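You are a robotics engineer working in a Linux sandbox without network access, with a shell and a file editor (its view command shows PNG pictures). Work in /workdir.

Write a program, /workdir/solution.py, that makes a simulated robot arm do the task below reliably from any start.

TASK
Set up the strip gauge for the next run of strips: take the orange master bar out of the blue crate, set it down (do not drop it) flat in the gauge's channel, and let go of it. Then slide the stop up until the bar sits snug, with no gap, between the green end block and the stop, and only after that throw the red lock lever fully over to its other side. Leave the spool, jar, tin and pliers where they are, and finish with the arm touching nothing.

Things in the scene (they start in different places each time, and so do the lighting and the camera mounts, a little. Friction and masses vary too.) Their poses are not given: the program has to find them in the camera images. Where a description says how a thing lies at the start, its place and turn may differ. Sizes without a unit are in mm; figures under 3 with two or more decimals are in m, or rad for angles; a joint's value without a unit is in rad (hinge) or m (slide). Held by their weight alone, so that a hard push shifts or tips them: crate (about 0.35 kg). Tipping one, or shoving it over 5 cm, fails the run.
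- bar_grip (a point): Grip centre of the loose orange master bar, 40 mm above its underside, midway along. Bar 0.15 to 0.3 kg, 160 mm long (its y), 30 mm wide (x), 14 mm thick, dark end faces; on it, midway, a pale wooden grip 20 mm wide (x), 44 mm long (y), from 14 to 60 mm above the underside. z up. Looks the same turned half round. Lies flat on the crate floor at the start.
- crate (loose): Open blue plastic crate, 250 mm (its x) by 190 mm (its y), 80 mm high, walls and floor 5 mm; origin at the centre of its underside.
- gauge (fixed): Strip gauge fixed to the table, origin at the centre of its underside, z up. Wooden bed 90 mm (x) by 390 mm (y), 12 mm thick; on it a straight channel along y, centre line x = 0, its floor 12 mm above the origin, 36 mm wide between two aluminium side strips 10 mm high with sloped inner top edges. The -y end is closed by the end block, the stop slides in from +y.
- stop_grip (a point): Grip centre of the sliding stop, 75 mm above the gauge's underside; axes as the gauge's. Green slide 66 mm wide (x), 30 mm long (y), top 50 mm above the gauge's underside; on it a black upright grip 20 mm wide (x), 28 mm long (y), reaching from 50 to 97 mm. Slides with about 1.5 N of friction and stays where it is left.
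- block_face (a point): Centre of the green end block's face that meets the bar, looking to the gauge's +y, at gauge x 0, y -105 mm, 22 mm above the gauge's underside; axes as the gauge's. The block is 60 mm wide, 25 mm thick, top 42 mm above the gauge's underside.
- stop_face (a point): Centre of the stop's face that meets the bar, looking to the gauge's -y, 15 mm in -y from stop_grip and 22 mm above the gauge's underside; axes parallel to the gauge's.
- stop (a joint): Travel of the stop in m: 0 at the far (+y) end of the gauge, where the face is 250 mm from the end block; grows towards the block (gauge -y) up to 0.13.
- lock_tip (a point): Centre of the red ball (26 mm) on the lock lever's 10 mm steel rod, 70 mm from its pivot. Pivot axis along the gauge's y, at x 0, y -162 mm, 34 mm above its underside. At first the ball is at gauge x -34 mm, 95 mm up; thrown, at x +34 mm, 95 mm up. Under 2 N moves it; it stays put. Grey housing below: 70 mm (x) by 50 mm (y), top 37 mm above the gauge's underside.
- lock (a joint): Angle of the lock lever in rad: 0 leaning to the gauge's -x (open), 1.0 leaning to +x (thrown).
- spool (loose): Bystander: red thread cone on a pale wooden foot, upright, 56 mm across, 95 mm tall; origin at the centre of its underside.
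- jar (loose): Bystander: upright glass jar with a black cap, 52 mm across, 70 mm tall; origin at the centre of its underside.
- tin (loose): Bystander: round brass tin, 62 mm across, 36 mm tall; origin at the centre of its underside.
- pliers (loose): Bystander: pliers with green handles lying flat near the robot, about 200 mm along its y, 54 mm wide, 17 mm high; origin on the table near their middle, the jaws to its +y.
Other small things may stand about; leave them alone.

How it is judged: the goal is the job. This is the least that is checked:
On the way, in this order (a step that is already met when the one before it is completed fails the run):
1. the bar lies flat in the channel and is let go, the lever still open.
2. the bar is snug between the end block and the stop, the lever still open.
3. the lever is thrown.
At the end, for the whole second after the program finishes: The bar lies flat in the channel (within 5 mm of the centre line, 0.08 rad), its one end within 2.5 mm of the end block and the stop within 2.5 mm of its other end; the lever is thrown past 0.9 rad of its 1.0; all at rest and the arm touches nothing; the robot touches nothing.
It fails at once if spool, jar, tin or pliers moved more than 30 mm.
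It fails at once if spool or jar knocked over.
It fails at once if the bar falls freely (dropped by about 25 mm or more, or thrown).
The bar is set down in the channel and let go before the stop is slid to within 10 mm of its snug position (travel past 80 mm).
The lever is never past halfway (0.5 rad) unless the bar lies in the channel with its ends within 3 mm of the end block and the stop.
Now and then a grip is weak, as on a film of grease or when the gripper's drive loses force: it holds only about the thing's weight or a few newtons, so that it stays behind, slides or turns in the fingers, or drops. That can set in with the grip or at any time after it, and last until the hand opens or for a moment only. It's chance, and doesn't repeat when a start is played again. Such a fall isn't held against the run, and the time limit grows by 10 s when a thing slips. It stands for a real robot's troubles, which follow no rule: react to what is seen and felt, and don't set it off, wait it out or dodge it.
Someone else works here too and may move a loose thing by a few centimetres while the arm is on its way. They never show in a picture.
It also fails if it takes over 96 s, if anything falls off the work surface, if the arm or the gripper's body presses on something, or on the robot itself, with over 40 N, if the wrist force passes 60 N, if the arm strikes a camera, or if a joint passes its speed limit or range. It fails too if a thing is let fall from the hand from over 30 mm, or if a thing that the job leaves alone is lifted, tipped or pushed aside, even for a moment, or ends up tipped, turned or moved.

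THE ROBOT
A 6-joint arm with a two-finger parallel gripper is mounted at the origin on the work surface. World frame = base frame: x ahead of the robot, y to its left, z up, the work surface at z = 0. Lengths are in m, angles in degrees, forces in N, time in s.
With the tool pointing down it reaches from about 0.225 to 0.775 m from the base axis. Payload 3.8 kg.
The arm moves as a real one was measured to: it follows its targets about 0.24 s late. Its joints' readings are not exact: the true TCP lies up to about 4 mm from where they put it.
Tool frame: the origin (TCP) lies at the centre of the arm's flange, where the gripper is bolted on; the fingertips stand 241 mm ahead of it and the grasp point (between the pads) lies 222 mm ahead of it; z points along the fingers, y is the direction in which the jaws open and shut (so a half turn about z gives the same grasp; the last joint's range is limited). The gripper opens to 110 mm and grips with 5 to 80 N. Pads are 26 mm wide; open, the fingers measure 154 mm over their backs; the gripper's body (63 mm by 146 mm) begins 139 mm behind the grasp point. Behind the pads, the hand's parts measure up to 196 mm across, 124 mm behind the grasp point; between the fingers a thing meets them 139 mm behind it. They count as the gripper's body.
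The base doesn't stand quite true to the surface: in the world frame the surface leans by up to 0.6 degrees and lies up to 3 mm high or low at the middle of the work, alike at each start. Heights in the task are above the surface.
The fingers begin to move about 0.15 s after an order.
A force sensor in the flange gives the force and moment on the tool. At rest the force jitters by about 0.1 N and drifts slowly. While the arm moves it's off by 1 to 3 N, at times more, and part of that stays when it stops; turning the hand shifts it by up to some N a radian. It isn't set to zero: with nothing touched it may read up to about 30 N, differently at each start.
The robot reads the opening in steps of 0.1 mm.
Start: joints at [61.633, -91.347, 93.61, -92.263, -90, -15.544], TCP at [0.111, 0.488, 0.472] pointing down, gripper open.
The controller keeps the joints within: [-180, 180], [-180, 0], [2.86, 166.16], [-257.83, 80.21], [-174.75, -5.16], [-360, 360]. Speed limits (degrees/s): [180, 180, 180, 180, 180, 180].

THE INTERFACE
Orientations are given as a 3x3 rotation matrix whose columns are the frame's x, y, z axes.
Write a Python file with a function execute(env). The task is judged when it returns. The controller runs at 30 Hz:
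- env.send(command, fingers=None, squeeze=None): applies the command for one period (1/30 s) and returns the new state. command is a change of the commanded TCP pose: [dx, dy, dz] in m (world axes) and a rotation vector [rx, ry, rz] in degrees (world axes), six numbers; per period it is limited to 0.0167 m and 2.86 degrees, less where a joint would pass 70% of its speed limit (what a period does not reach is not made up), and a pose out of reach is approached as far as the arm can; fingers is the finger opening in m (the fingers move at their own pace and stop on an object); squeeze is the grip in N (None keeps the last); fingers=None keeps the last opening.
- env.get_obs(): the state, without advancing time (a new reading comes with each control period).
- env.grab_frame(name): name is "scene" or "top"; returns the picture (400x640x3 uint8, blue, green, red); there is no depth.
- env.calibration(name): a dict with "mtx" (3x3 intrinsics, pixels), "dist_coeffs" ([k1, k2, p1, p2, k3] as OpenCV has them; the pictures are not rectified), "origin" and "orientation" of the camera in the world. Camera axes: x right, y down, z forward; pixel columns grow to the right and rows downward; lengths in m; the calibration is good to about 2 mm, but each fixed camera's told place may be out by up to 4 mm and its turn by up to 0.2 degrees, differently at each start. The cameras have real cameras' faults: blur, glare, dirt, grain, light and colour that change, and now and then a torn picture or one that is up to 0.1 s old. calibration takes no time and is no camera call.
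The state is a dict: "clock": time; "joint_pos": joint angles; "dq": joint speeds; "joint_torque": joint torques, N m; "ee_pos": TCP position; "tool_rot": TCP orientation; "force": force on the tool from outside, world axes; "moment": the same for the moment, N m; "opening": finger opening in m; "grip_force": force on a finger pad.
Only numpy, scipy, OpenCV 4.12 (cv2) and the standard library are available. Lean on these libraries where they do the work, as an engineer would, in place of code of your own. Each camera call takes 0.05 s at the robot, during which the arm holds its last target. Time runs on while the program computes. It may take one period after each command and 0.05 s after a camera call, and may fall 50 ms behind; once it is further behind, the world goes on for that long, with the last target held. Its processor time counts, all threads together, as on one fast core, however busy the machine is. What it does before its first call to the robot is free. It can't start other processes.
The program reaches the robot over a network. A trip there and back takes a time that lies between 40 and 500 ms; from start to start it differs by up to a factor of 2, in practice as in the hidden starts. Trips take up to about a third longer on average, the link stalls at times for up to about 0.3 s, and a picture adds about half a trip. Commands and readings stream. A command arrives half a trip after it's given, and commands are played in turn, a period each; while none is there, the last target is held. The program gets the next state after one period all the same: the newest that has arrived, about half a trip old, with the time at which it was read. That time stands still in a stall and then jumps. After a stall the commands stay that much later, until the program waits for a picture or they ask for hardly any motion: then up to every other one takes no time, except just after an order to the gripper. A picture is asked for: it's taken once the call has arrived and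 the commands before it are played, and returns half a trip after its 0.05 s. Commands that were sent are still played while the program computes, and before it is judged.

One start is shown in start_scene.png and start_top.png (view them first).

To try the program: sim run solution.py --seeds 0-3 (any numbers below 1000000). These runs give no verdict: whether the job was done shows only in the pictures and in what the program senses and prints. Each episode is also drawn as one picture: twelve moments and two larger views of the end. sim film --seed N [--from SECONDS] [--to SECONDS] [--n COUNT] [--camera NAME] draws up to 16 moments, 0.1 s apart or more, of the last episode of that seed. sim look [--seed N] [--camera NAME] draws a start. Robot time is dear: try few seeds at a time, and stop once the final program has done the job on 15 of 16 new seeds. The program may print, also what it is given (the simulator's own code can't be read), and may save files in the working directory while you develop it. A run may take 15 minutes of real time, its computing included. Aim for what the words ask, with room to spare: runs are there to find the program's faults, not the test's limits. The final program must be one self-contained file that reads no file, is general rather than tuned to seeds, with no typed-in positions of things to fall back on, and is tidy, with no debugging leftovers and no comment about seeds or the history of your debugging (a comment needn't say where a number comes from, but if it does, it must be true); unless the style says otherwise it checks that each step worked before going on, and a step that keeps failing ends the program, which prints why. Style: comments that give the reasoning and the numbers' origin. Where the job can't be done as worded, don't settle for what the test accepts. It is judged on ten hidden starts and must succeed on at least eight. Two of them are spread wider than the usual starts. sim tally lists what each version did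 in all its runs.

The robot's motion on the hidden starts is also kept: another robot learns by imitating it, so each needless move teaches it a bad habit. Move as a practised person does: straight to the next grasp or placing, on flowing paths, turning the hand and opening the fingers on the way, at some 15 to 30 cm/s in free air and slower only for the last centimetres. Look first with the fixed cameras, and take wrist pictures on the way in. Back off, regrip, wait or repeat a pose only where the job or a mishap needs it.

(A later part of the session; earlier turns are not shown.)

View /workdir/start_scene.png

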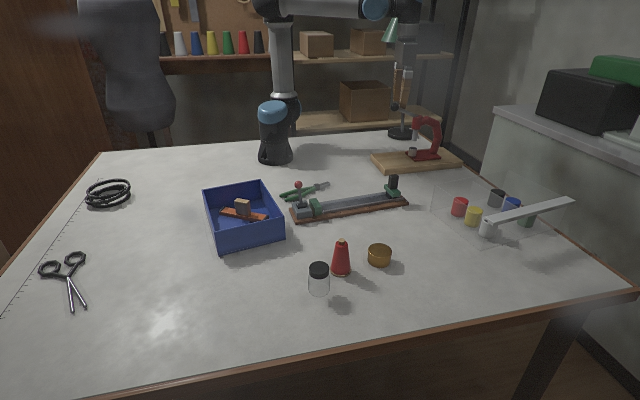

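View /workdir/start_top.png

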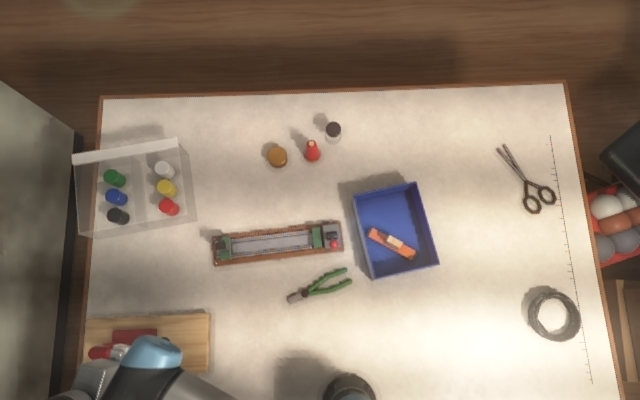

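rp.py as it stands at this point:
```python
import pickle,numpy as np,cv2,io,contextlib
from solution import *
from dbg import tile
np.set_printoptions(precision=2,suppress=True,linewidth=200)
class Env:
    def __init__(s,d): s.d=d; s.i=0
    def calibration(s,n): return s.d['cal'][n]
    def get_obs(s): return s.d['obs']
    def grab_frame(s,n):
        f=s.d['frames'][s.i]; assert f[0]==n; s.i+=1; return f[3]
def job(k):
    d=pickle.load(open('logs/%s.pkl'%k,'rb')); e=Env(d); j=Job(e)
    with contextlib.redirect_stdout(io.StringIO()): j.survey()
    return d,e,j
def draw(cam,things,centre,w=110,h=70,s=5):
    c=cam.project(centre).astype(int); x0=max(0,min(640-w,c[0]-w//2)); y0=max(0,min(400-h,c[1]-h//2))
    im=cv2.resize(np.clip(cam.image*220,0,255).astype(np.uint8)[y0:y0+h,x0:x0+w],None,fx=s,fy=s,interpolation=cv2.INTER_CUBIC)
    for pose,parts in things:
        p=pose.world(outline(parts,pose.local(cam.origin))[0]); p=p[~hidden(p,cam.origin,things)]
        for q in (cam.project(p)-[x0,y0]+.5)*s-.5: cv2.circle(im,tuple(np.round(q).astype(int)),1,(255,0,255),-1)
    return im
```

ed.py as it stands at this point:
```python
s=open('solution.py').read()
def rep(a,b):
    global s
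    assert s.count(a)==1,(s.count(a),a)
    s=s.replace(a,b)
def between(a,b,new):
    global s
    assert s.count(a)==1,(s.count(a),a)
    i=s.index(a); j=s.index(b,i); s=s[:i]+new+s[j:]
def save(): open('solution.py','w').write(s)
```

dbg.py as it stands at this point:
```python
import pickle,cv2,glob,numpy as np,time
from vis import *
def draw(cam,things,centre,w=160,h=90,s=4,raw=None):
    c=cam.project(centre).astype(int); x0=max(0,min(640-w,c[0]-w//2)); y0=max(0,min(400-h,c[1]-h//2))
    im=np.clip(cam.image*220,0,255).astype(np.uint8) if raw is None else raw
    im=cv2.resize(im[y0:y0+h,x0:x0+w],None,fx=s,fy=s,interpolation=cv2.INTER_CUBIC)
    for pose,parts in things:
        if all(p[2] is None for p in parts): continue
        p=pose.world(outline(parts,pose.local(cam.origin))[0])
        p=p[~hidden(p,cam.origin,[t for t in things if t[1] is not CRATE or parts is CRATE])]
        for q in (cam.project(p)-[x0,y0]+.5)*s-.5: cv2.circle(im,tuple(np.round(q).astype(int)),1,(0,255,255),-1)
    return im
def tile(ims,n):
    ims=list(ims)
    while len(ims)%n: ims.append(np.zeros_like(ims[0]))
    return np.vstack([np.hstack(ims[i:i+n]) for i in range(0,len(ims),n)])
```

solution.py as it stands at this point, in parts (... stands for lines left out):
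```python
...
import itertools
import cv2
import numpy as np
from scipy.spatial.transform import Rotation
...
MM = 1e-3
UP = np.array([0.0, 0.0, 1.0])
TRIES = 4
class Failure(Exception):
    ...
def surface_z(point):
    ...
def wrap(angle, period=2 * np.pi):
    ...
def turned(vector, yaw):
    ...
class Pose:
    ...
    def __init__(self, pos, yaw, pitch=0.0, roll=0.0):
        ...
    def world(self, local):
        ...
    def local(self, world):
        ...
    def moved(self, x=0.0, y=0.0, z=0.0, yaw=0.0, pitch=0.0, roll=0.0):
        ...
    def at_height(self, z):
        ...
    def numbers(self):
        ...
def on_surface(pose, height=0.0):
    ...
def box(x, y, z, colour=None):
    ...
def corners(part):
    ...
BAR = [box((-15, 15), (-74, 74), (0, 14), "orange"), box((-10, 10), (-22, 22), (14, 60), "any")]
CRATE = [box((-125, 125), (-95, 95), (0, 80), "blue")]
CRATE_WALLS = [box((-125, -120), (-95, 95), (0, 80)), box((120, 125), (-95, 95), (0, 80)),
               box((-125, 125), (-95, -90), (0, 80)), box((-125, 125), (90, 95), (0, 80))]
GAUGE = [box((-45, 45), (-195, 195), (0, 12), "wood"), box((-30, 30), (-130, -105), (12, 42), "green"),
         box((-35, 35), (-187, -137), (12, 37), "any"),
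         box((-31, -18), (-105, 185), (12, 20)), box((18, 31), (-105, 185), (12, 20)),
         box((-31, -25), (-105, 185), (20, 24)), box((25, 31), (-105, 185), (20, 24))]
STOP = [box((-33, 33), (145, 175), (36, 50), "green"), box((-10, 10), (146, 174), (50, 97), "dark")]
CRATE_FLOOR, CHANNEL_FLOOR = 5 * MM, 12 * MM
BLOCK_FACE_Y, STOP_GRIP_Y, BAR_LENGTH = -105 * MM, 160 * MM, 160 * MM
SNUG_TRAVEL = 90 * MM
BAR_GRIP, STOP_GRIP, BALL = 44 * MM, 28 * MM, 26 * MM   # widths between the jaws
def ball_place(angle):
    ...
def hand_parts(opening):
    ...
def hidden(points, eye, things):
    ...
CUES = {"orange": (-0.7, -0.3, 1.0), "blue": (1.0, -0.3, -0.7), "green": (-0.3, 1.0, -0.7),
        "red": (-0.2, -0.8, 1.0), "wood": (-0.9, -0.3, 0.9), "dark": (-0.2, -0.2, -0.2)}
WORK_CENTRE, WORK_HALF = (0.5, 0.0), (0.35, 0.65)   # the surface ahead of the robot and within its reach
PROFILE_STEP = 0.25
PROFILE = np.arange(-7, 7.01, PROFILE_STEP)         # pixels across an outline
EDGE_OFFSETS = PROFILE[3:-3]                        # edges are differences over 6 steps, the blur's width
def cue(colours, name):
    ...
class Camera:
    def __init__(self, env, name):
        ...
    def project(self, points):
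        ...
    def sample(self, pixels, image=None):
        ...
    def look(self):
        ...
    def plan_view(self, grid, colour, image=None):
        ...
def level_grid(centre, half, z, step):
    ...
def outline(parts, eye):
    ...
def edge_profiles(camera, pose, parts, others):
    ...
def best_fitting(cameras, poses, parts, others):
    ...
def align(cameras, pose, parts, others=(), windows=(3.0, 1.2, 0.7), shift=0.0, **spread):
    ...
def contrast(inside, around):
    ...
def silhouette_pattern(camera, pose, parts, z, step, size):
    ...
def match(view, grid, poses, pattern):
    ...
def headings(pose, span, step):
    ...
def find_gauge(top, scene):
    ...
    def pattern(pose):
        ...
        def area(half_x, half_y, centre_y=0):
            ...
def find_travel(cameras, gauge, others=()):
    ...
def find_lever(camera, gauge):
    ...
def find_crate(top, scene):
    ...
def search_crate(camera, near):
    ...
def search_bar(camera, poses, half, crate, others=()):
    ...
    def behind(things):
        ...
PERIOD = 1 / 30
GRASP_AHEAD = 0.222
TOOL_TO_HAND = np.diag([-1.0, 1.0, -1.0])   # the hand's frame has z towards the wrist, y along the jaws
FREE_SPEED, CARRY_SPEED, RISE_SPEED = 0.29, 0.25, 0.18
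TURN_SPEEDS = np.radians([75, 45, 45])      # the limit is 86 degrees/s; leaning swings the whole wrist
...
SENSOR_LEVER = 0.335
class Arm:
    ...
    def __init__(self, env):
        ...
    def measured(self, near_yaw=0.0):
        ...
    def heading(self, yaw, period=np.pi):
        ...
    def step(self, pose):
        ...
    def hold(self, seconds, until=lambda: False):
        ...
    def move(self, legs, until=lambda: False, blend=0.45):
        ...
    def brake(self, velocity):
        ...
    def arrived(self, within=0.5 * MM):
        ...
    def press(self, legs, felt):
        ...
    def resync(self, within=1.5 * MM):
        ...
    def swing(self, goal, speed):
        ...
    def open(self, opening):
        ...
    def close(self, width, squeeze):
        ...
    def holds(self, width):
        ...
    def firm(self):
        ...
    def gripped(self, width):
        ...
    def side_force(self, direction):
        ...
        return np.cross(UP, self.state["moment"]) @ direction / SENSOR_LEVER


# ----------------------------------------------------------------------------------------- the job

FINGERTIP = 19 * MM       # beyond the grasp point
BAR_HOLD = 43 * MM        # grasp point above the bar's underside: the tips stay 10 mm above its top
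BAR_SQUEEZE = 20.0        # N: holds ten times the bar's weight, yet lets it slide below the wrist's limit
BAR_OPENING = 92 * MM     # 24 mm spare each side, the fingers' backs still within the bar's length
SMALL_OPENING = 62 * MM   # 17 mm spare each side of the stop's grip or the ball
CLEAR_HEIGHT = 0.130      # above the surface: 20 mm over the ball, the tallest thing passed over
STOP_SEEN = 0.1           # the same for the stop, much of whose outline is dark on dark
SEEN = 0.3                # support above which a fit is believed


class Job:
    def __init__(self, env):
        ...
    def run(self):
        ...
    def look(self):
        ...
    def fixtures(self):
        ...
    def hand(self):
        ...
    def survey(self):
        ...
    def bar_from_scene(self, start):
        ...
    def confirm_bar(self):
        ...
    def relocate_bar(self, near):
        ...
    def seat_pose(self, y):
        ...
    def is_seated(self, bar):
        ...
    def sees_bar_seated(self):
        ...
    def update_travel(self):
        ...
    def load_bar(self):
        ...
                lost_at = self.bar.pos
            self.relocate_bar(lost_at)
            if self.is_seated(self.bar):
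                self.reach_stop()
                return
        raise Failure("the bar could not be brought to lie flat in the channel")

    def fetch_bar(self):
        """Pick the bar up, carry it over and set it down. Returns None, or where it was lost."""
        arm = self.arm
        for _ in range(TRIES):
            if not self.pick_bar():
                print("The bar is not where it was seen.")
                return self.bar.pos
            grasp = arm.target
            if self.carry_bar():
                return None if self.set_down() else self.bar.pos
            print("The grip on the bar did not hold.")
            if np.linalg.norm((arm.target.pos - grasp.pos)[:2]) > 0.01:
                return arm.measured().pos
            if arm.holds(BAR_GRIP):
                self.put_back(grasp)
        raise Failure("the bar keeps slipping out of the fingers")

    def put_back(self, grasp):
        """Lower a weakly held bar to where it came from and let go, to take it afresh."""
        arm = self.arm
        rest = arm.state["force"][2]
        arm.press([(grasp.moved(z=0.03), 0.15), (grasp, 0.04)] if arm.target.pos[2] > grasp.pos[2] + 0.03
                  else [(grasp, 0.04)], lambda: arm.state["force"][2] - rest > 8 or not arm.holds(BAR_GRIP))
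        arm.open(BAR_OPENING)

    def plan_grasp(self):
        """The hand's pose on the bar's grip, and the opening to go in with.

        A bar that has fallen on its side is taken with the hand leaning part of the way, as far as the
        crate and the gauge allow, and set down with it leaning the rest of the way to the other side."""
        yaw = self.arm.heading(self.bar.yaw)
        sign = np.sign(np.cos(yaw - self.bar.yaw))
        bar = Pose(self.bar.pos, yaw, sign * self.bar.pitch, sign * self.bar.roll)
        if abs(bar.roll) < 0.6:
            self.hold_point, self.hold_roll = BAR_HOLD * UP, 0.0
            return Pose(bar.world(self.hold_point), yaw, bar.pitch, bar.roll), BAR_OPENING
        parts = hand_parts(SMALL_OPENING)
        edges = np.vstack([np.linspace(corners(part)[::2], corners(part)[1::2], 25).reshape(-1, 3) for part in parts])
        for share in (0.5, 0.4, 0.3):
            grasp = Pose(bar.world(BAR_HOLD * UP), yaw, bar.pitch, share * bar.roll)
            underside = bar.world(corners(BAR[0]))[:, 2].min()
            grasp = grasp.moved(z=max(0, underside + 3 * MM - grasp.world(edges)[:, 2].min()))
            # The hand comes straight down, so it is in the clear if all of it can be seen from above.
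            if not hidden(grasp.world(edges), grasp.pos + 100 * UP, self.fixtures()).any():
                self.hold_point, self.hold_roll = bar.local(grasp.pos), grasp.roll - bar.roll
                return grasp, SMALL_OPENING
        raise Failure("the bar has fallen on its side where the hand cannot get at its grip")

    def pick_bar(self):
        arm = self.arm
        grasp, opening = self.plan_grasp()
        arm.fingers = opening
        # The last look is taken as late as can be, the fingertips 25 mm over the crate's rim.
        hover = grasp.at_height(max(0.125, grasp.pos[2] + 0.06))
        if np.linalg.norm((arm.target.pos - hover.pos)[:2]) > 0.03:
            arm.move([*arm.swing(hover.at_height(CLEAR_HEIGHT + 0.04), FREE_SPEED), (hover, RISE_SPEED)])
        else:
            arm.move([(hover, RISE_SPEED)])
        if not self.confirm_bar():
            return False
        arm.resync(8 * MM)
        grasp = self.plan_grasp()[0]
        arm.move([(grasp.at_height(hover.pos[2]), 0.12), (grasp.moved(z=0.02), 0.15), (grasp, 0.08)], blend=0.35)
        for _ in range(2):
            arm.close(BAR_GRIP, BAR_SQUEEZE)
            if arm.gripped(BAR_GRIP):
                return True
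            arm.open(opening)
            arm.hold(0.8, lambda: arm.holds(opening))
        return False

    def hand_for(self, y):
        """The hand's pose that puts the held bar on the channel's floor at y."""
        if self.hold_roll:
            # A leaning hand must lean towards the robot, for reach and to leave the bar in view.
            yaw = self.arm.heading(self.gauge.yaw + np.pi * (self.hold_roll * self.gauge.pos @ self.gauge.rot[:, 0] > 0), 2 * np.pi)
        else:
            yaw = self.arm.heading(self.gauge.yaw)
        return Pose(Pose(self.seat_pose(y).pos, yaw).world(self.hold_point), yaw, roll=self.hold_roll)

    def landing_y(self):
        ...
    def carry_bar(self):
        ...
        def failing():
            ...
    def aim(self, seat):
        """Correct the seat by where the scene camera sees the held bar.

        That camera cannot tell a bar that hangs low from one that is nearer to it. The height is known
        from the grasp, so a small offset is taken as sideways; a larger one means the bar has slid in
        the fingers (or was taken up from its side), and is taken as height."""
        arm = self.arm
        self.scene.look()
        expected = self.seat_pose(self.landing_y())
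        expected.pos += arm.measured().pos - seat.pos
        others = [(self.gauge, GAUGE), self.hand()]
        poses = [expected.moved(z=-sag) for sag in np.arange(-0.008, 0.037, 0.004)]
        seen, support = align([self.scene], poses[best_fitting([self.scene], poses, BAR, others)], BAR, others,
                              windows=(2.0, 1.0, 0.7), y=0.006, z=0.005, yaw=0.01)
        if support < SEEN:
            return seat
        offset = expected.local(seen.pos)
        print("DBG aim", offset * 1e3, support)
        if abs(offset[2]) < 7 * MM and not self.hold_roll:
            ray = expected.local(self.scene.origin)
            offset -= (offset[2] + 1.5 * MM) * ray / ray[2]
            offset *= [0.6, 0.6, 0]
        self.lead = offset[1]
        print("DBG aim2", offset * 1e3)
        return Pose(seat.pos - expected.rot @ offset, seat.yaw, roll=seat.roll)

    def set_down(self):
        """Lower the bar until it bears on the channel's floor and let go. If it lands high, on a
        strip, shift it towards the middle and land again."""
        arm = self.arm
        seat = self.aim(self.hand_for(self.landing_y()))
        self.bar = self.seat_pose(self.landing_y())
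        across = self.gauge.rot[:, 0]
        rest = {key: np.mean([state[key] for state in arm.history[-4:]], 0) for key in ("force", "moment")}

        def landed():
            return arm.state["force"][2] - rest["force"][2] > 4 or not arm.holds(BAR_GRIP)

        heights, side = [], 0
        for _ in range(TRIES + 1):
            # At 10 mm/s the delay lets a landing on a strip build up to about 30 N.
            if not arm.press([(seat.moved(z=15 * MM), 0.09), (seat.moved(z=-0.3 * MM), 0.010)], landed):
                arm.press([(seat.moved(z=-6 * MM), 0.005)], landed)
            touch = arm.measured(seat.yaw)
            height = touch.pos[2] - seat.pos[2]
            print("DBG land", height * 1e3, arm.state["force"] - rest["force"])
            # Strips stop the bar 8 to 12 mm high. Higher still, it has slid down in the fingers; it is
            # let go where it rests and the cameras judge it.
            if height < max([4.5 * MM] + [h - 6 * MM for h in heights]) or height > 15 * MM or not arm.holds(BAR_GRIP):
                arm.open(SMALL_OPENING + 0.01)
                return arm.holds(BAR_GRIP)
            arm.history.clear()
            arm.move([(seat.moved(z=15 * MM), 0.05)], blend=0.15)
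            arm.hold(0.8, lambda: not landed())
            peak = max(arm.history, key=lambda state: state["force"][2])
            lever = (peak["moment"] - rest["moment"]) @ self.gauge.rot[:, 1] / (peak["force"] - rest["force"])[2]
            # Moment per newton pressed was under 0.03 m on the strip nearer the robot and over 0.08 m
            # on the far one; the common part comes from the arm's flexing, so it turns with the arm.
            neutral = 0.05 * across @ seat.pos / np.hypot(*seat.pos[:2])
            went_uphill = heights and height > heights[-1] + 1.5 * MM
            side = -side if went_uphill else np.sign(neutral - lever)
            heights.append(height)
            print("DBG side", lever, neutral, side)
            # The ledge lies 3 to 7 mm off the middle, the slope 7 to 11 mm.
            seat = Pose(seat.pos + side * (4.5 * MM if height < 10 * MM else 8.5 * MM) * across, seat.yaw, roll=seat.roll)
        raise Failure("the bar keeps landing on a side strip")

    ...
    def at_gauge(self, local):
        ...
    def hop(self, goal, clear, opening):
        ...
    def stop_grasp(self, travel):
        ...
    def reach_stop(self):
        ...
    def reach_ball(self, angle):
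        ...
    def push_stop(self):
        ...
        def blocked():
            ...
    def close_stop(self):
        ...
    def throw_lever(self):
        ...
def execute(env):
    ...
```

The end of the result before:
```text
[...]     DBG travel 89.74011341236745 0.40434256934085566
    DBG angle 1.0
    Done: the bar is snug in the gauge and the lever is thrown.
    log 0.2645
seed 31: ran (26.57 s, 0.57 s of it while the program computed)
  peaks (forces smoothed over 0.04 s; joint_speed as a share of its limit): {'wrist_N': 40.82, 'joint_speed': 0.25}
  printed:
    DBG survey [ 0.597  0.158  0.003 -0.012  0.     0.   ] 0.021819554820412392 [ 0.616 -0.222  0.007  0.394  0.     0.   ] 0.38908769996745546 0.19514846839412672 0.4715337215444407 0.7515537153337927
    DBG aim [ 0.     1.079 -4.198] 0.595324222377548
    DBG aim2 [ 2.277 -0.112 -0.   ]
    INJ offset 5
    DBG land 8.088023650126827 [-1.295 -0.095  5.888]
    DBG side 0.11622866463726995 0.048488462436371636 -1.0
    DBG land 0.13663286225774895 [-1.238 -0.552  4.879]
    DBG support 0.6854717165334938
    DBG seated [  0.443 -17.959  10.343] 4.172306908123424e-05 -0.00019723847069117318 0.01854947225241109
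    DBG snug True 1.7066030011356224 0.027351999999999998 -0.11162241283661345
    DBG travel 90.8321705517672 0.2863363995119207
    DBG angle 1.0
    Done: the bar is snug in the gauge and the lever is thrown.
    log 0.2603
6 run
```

```bash
cd /workdir; cat > t7.py <<'E'
from rp import *
for k,z,corr,moved in [('0.2878',-4.3,2.69,-.5),('0.2596',-6.97,4.43,1),('0.2822',-1.46,0,5),('0.2847',-3.54,1.99,1),('0.2645',-2.24,.58,.5),('0.2603',-4.2,2.28,.5),('0.2876',-.25,-1.3,0),('0.2480',.05,-1.48,0),('0.2816',-3.4,2.2,0),('0.2586',-3.66,2.3,0),('0.2815',-2.0,.54,0),('0.2576',1.2,-2.65,0),('0.2725',-1.77,.3,0)]:
    d,e,j=job(k); e.i=max(i for i,f in enumerate(d['frames']) if f[0]=='top'); j.top.look()
    f,s=align([j.top],j.seat_pose(-.025),BAR,[(j.gauge,GAUGE)],x=.01,y=.005,yaw=.01,windows=(1.2,.7)); x=j.gauge.local(f.pos)[0]*1e3
    print(k,'z seen %.1f'%z,'final x %.1f'%x,'uncorrected %.1f'%(x+corr-moved),'err after aim %.1f'%(x-moved),round(s,2))
E
python3 t7.py; python3 pl.py 0.2603 330 560; cp p.png a.png; python3 pl.py 0.2822 90 400
```

View /workdir/a.png

View /workdir/p.png

```text
0.2878 z seen -4.3 final x -3.3 uncorrected -0.1 err after aim -2.8 0.38
0.2596 z seen -7.0 final x 2.6 uncorrected 6.0 err after aim 1.6 0.41
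0.2822 z seen -1.5 final x 3.6 uncorrected -1.4 err after aim -1.4 0.42
0.2847 z seen -3.5 final x 0.7 uncorrected 1.7 err after aim -0.3 0.41
0.2645 z seen -2.2 final x 0.1 uncorrected 0.2 err after aim -0.4 0.43
0.2603 z seen -4.2 final x 0.4 uncorrected 2.2 err after aim -0.1 0.4
0.2876 z seen -0.2 final x -2.1 uncorrected -3.4 err after aim -2.1 0.24
0.2480 z seen 0.1 final x -0.3 uncorrected -1.8 err after aim -0.3 0.39
0.2816 z seen -3.4 final x -3.7 uncorrected -1.5 err after aim -3.7 0.31
0.2586 z seen -3.7 final x -0.9 uncorrected 1.4 err after aim -0.9 0.38
0.2815 z seen -2.0 final x 0.7 uncorrected 1.2 err after aim 0.7 0.4
0.2576 z seen 1.2 final x 0.9 uncorrected -1.8 err after aim 0.9 0.41
0.2725 z seen -1.8 final x 1.6 uncorrected 1.9 err after aim 1.6 0.34
```

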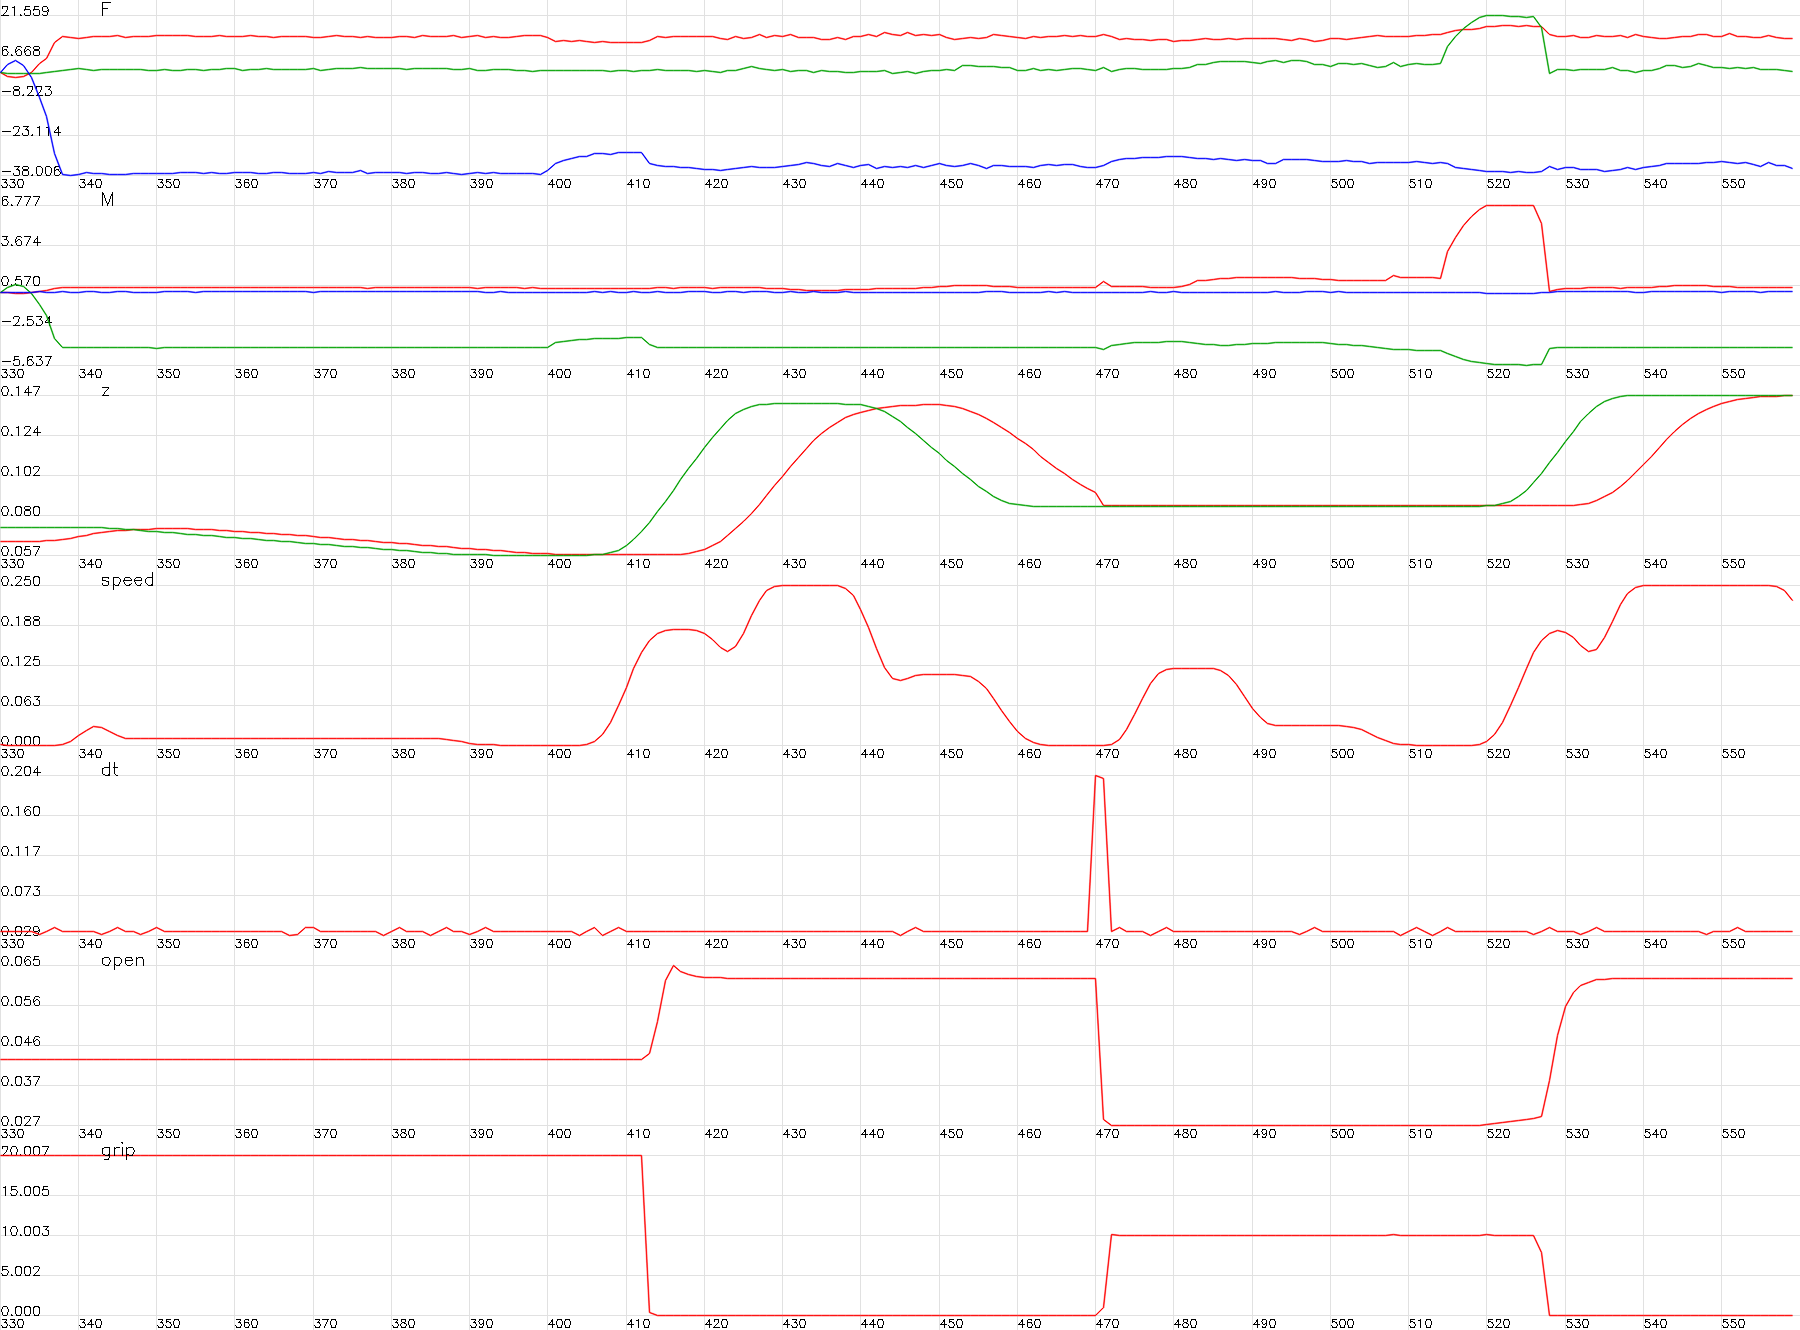

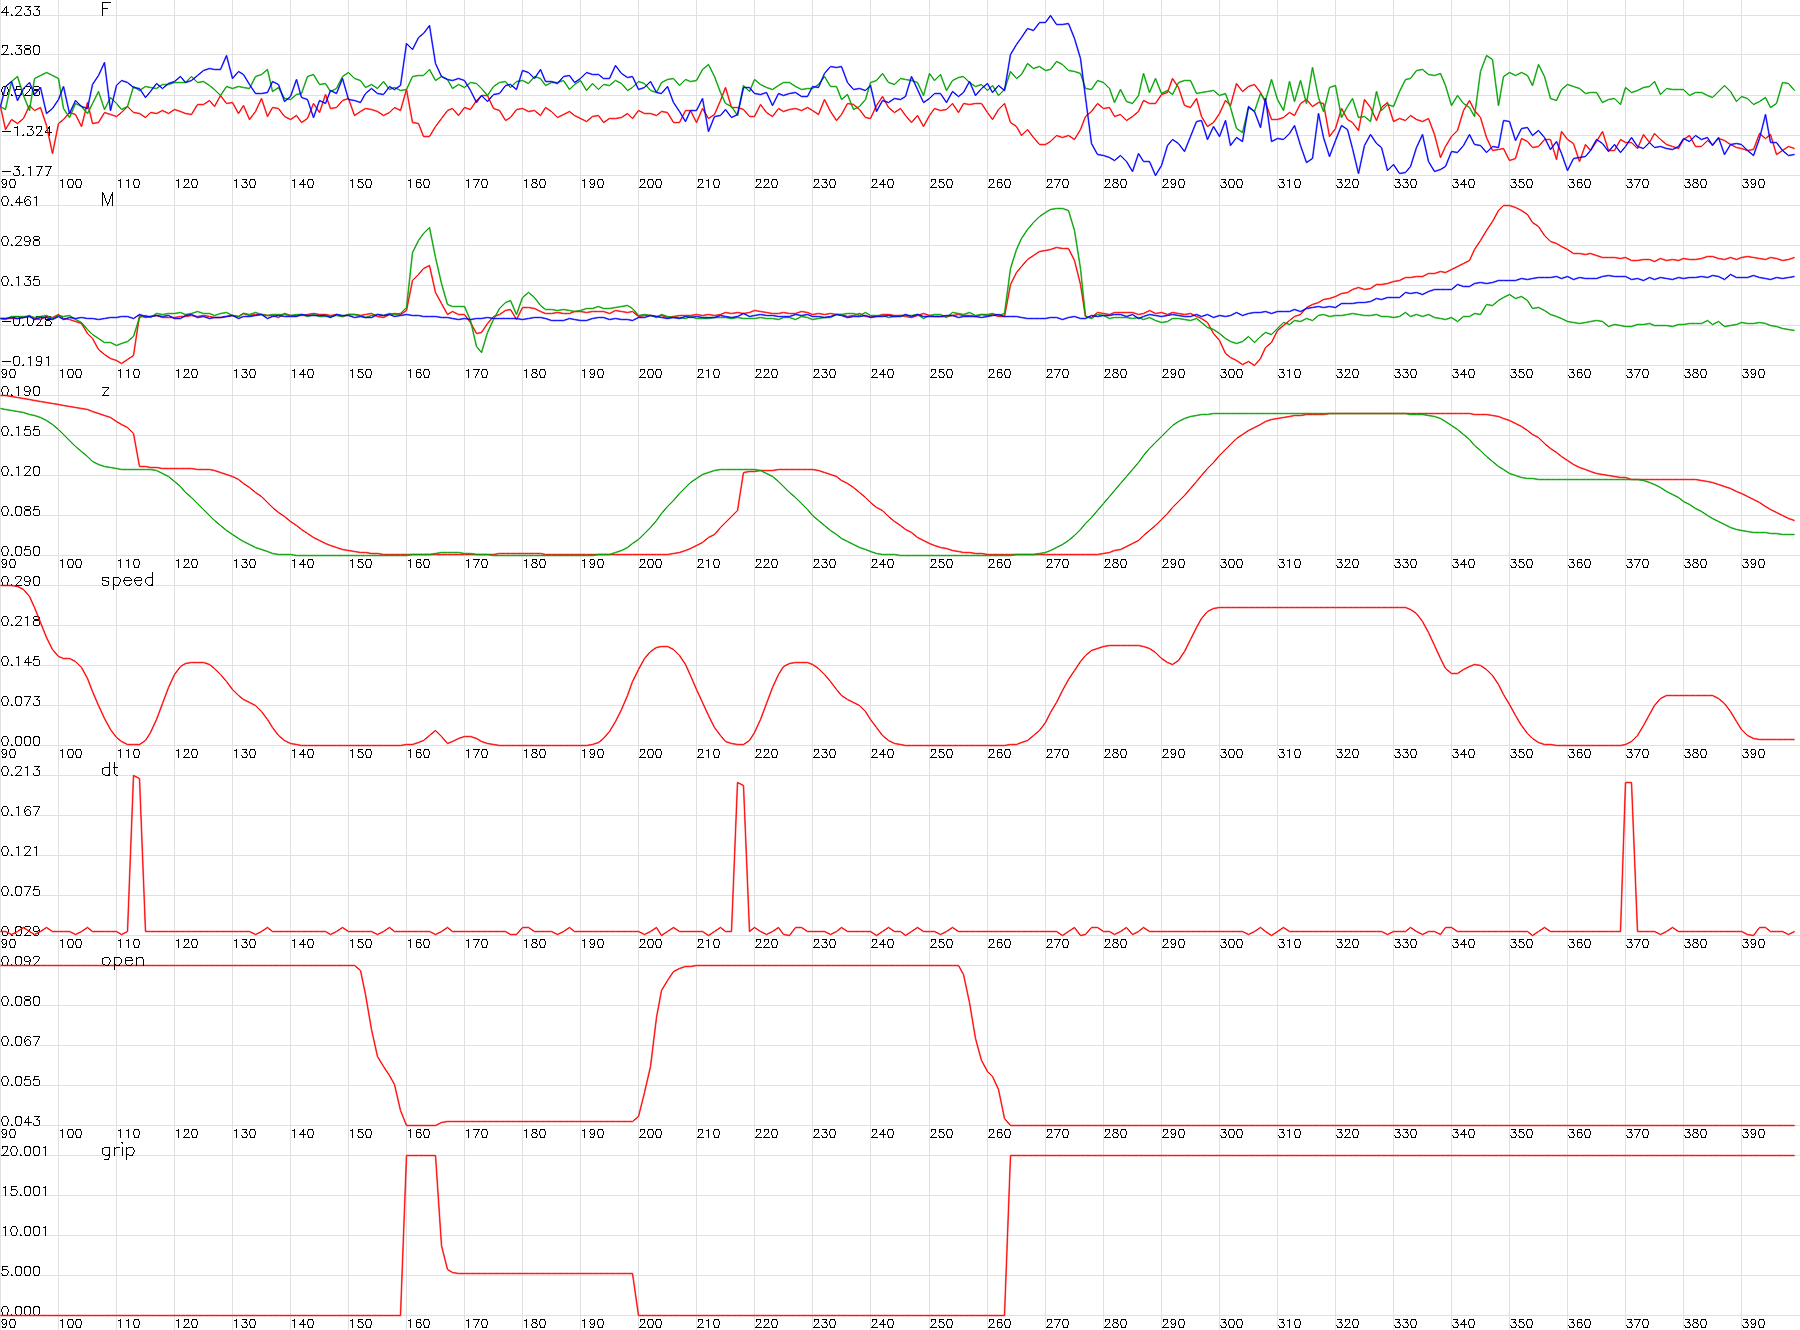

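```bash
cd /workdir; python3 - <<'E'
from ed import *
between('    def fetch_bar','    def plan_grasp','''    def fetch_bar(self):
        """Pick the bar up, carry it over and set it down. Returns None, or where it was lost."""
        arm = self.arm
        grasp = None
        for _ in range(TRIES):
            grasp = grasp or self.reach_bar()
            if grasp is None:
                print("The bar is not where it was seen.")
                return self.bar.pos
            arm.close(BAR_GRIP, BAR_SQUEEZE)
            if arm.gripped(BAR_GRIP) and self.carry_bar():
                return None if self.set_down() else self.bar.pos
            print("The grip on the bar did not hold.")
            if np.linalg.norm((arm.target.pos - grasp.pos)[:2]) > 0.01:
                return arm.measured().pos
            if not self.put_back(grasp):
                grasp = None
        raise Failure("the grip on the bar keeps failing")

    def put_back(self, grasp):
        """Lower a weakly held bar to where it came from and loosen the fingers, to take it afresh.
        Returns False if it is no longer between them."""
        arm = self.arm
        rest = arm.state["force"][2]

        def stopped():
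            return arm.state["force"][2] - rest > 8 or not arm.holds(BAR_GRIP)

        # Had the bar dropped, the shut fingers would meet the top of its grip 36 mm above the grasp.
        # So the hand goes no lower than that until the late readings show that it is still held.
        if arm.target.pos[2] > grasp.pos[2] + 0.030:
            arm.press([(grasp.moved(z=0.038), 0.15)], stopped)
        if not stopped():
            arm.move([(grasp, 0.04)], stopped, blend=0.2)
            arm.hold(0.3, stopped)
        if not arm.holds(BAR_GRIP):
            return False
        arm.open(SMALL_OPENING)
        arm.hold(1.0, lambda: arm.holds(SMALL_OPENING))
        arm.move([(grasp, 0.08)], blend=0.2)
        return True

''')
between('    def pick_bar','    def hand_for','''    def reach_bar(self):
        """Bring the open fingers round the bar's grip. Returns the hand's pose, or None if the bar
        has gone from the scene camera's sight."""
        arm = self.arm
        grasp, arm.fingers = self.plan_grasp()
        # The last look is taken as late as can be, the fingertips 25 mm over the crate's rim.
        hover = grasp.at_height(max(0.125, grasp.pos[2] + 0.06))
        far = np.linalg.norm((arm.target.pos - hover.pos)[:2]) > 0.03
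        legs = arm.swing(hover.at_height(CLEAR_HEIGHT + 0.04), FREE_SPEED) if far else []
        arm.move([*legs, (hover, RISE_SPEED)])
        if not self.confirm_bar():
            return None
        arm.resync(8 * MM)
        grasp = self.plan_grasp()[0]
        arm.move([(grasp.at_height(hover.pos[2]), 0.12), (grasp.moved(z=0.02), 0.15), (grasp, 0.08)], blend=0.35)
        return grasp

''')
rep("BAR_SQUEEZE = 20.0        # N: holds ten times the bar's weight, yet lets it slide below the wrist's limit","BAR_SQUEEZE = 15.0        # N: five times the bar's greatest weight, and no more so that it slides if jammed")
rep('''        if abs(offset[2]) < 7 * MM and not self.hold_roll:
            ray = expected.local(self.scene.origin)
            offset -= (offset[2] + 1.5 * MM) * ray / ray[2]
''','''        if abs(offset[2]) < 10 * MM and not self.hold_roll:
            # Judged by where the top camera later saw it lie, a well-centred bar looks 2.2 mm low
            # here, and 0.6 of the remaining offset is real.
            ray = expected.local(self.scene.origin)
            offset -= (offset[2] + 2.2 * MM) * ray / ray[2]
''')
rep('''            # At 10 mm/s the delay lets a landing on a strip build up to about 30 N.
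''','''            # The delay lets a landing on a strip build up 2.5 to 4 N for each mm/s.
''')
rep("(seat.moved(z=-0.3 * MM), 0.010)","(seat.moved(z=-0.3 * MM), 0.009)")
rep("[(seat.moved(z=15 * MM), 0.09)","[(seat.moved(z=14 * MM), 0.09)")
rep('''                arm.open(SMALL_OPENING + 0.01)
                return arm.holds(BAR_GRIP)''','''                held = arm.holds(BAR_GRIP)
                arm.open(SMALL_OPENING)
                return held''')
rep("# 17 mm spare each side of the stop's grip or the ball","# 17 mm spare each side of the stop's grip or the ball, 9 mm of the bar's")
save()
E
cat > t8.py <<'E'
import glob,pickle,numpy as np,cv2
from dbg import tile
V=[]
for f in sorted(glob.glob('logs/*.pkl')):
    d=pickle.load(open(f,'rb')); S=[x[3] for x in d['frames'] if x[0]=='scene']
    a,b=[cv2.cvtColor(x,cv2.COLOR_BGR2GRAY).astype(float) for x in(S[0],S[-1])]
    a*=150/np.median(a[200:300]);b*=150/np.median(b[200:300])
    V.append(np.clip(np.dstack([a,a,b]),0,255).astype(np.uint8)[140:320,120:480])
cv2.imwrite('a.png',tile(V,5))
E
python3 t8.py
```

View /workdir/a.png

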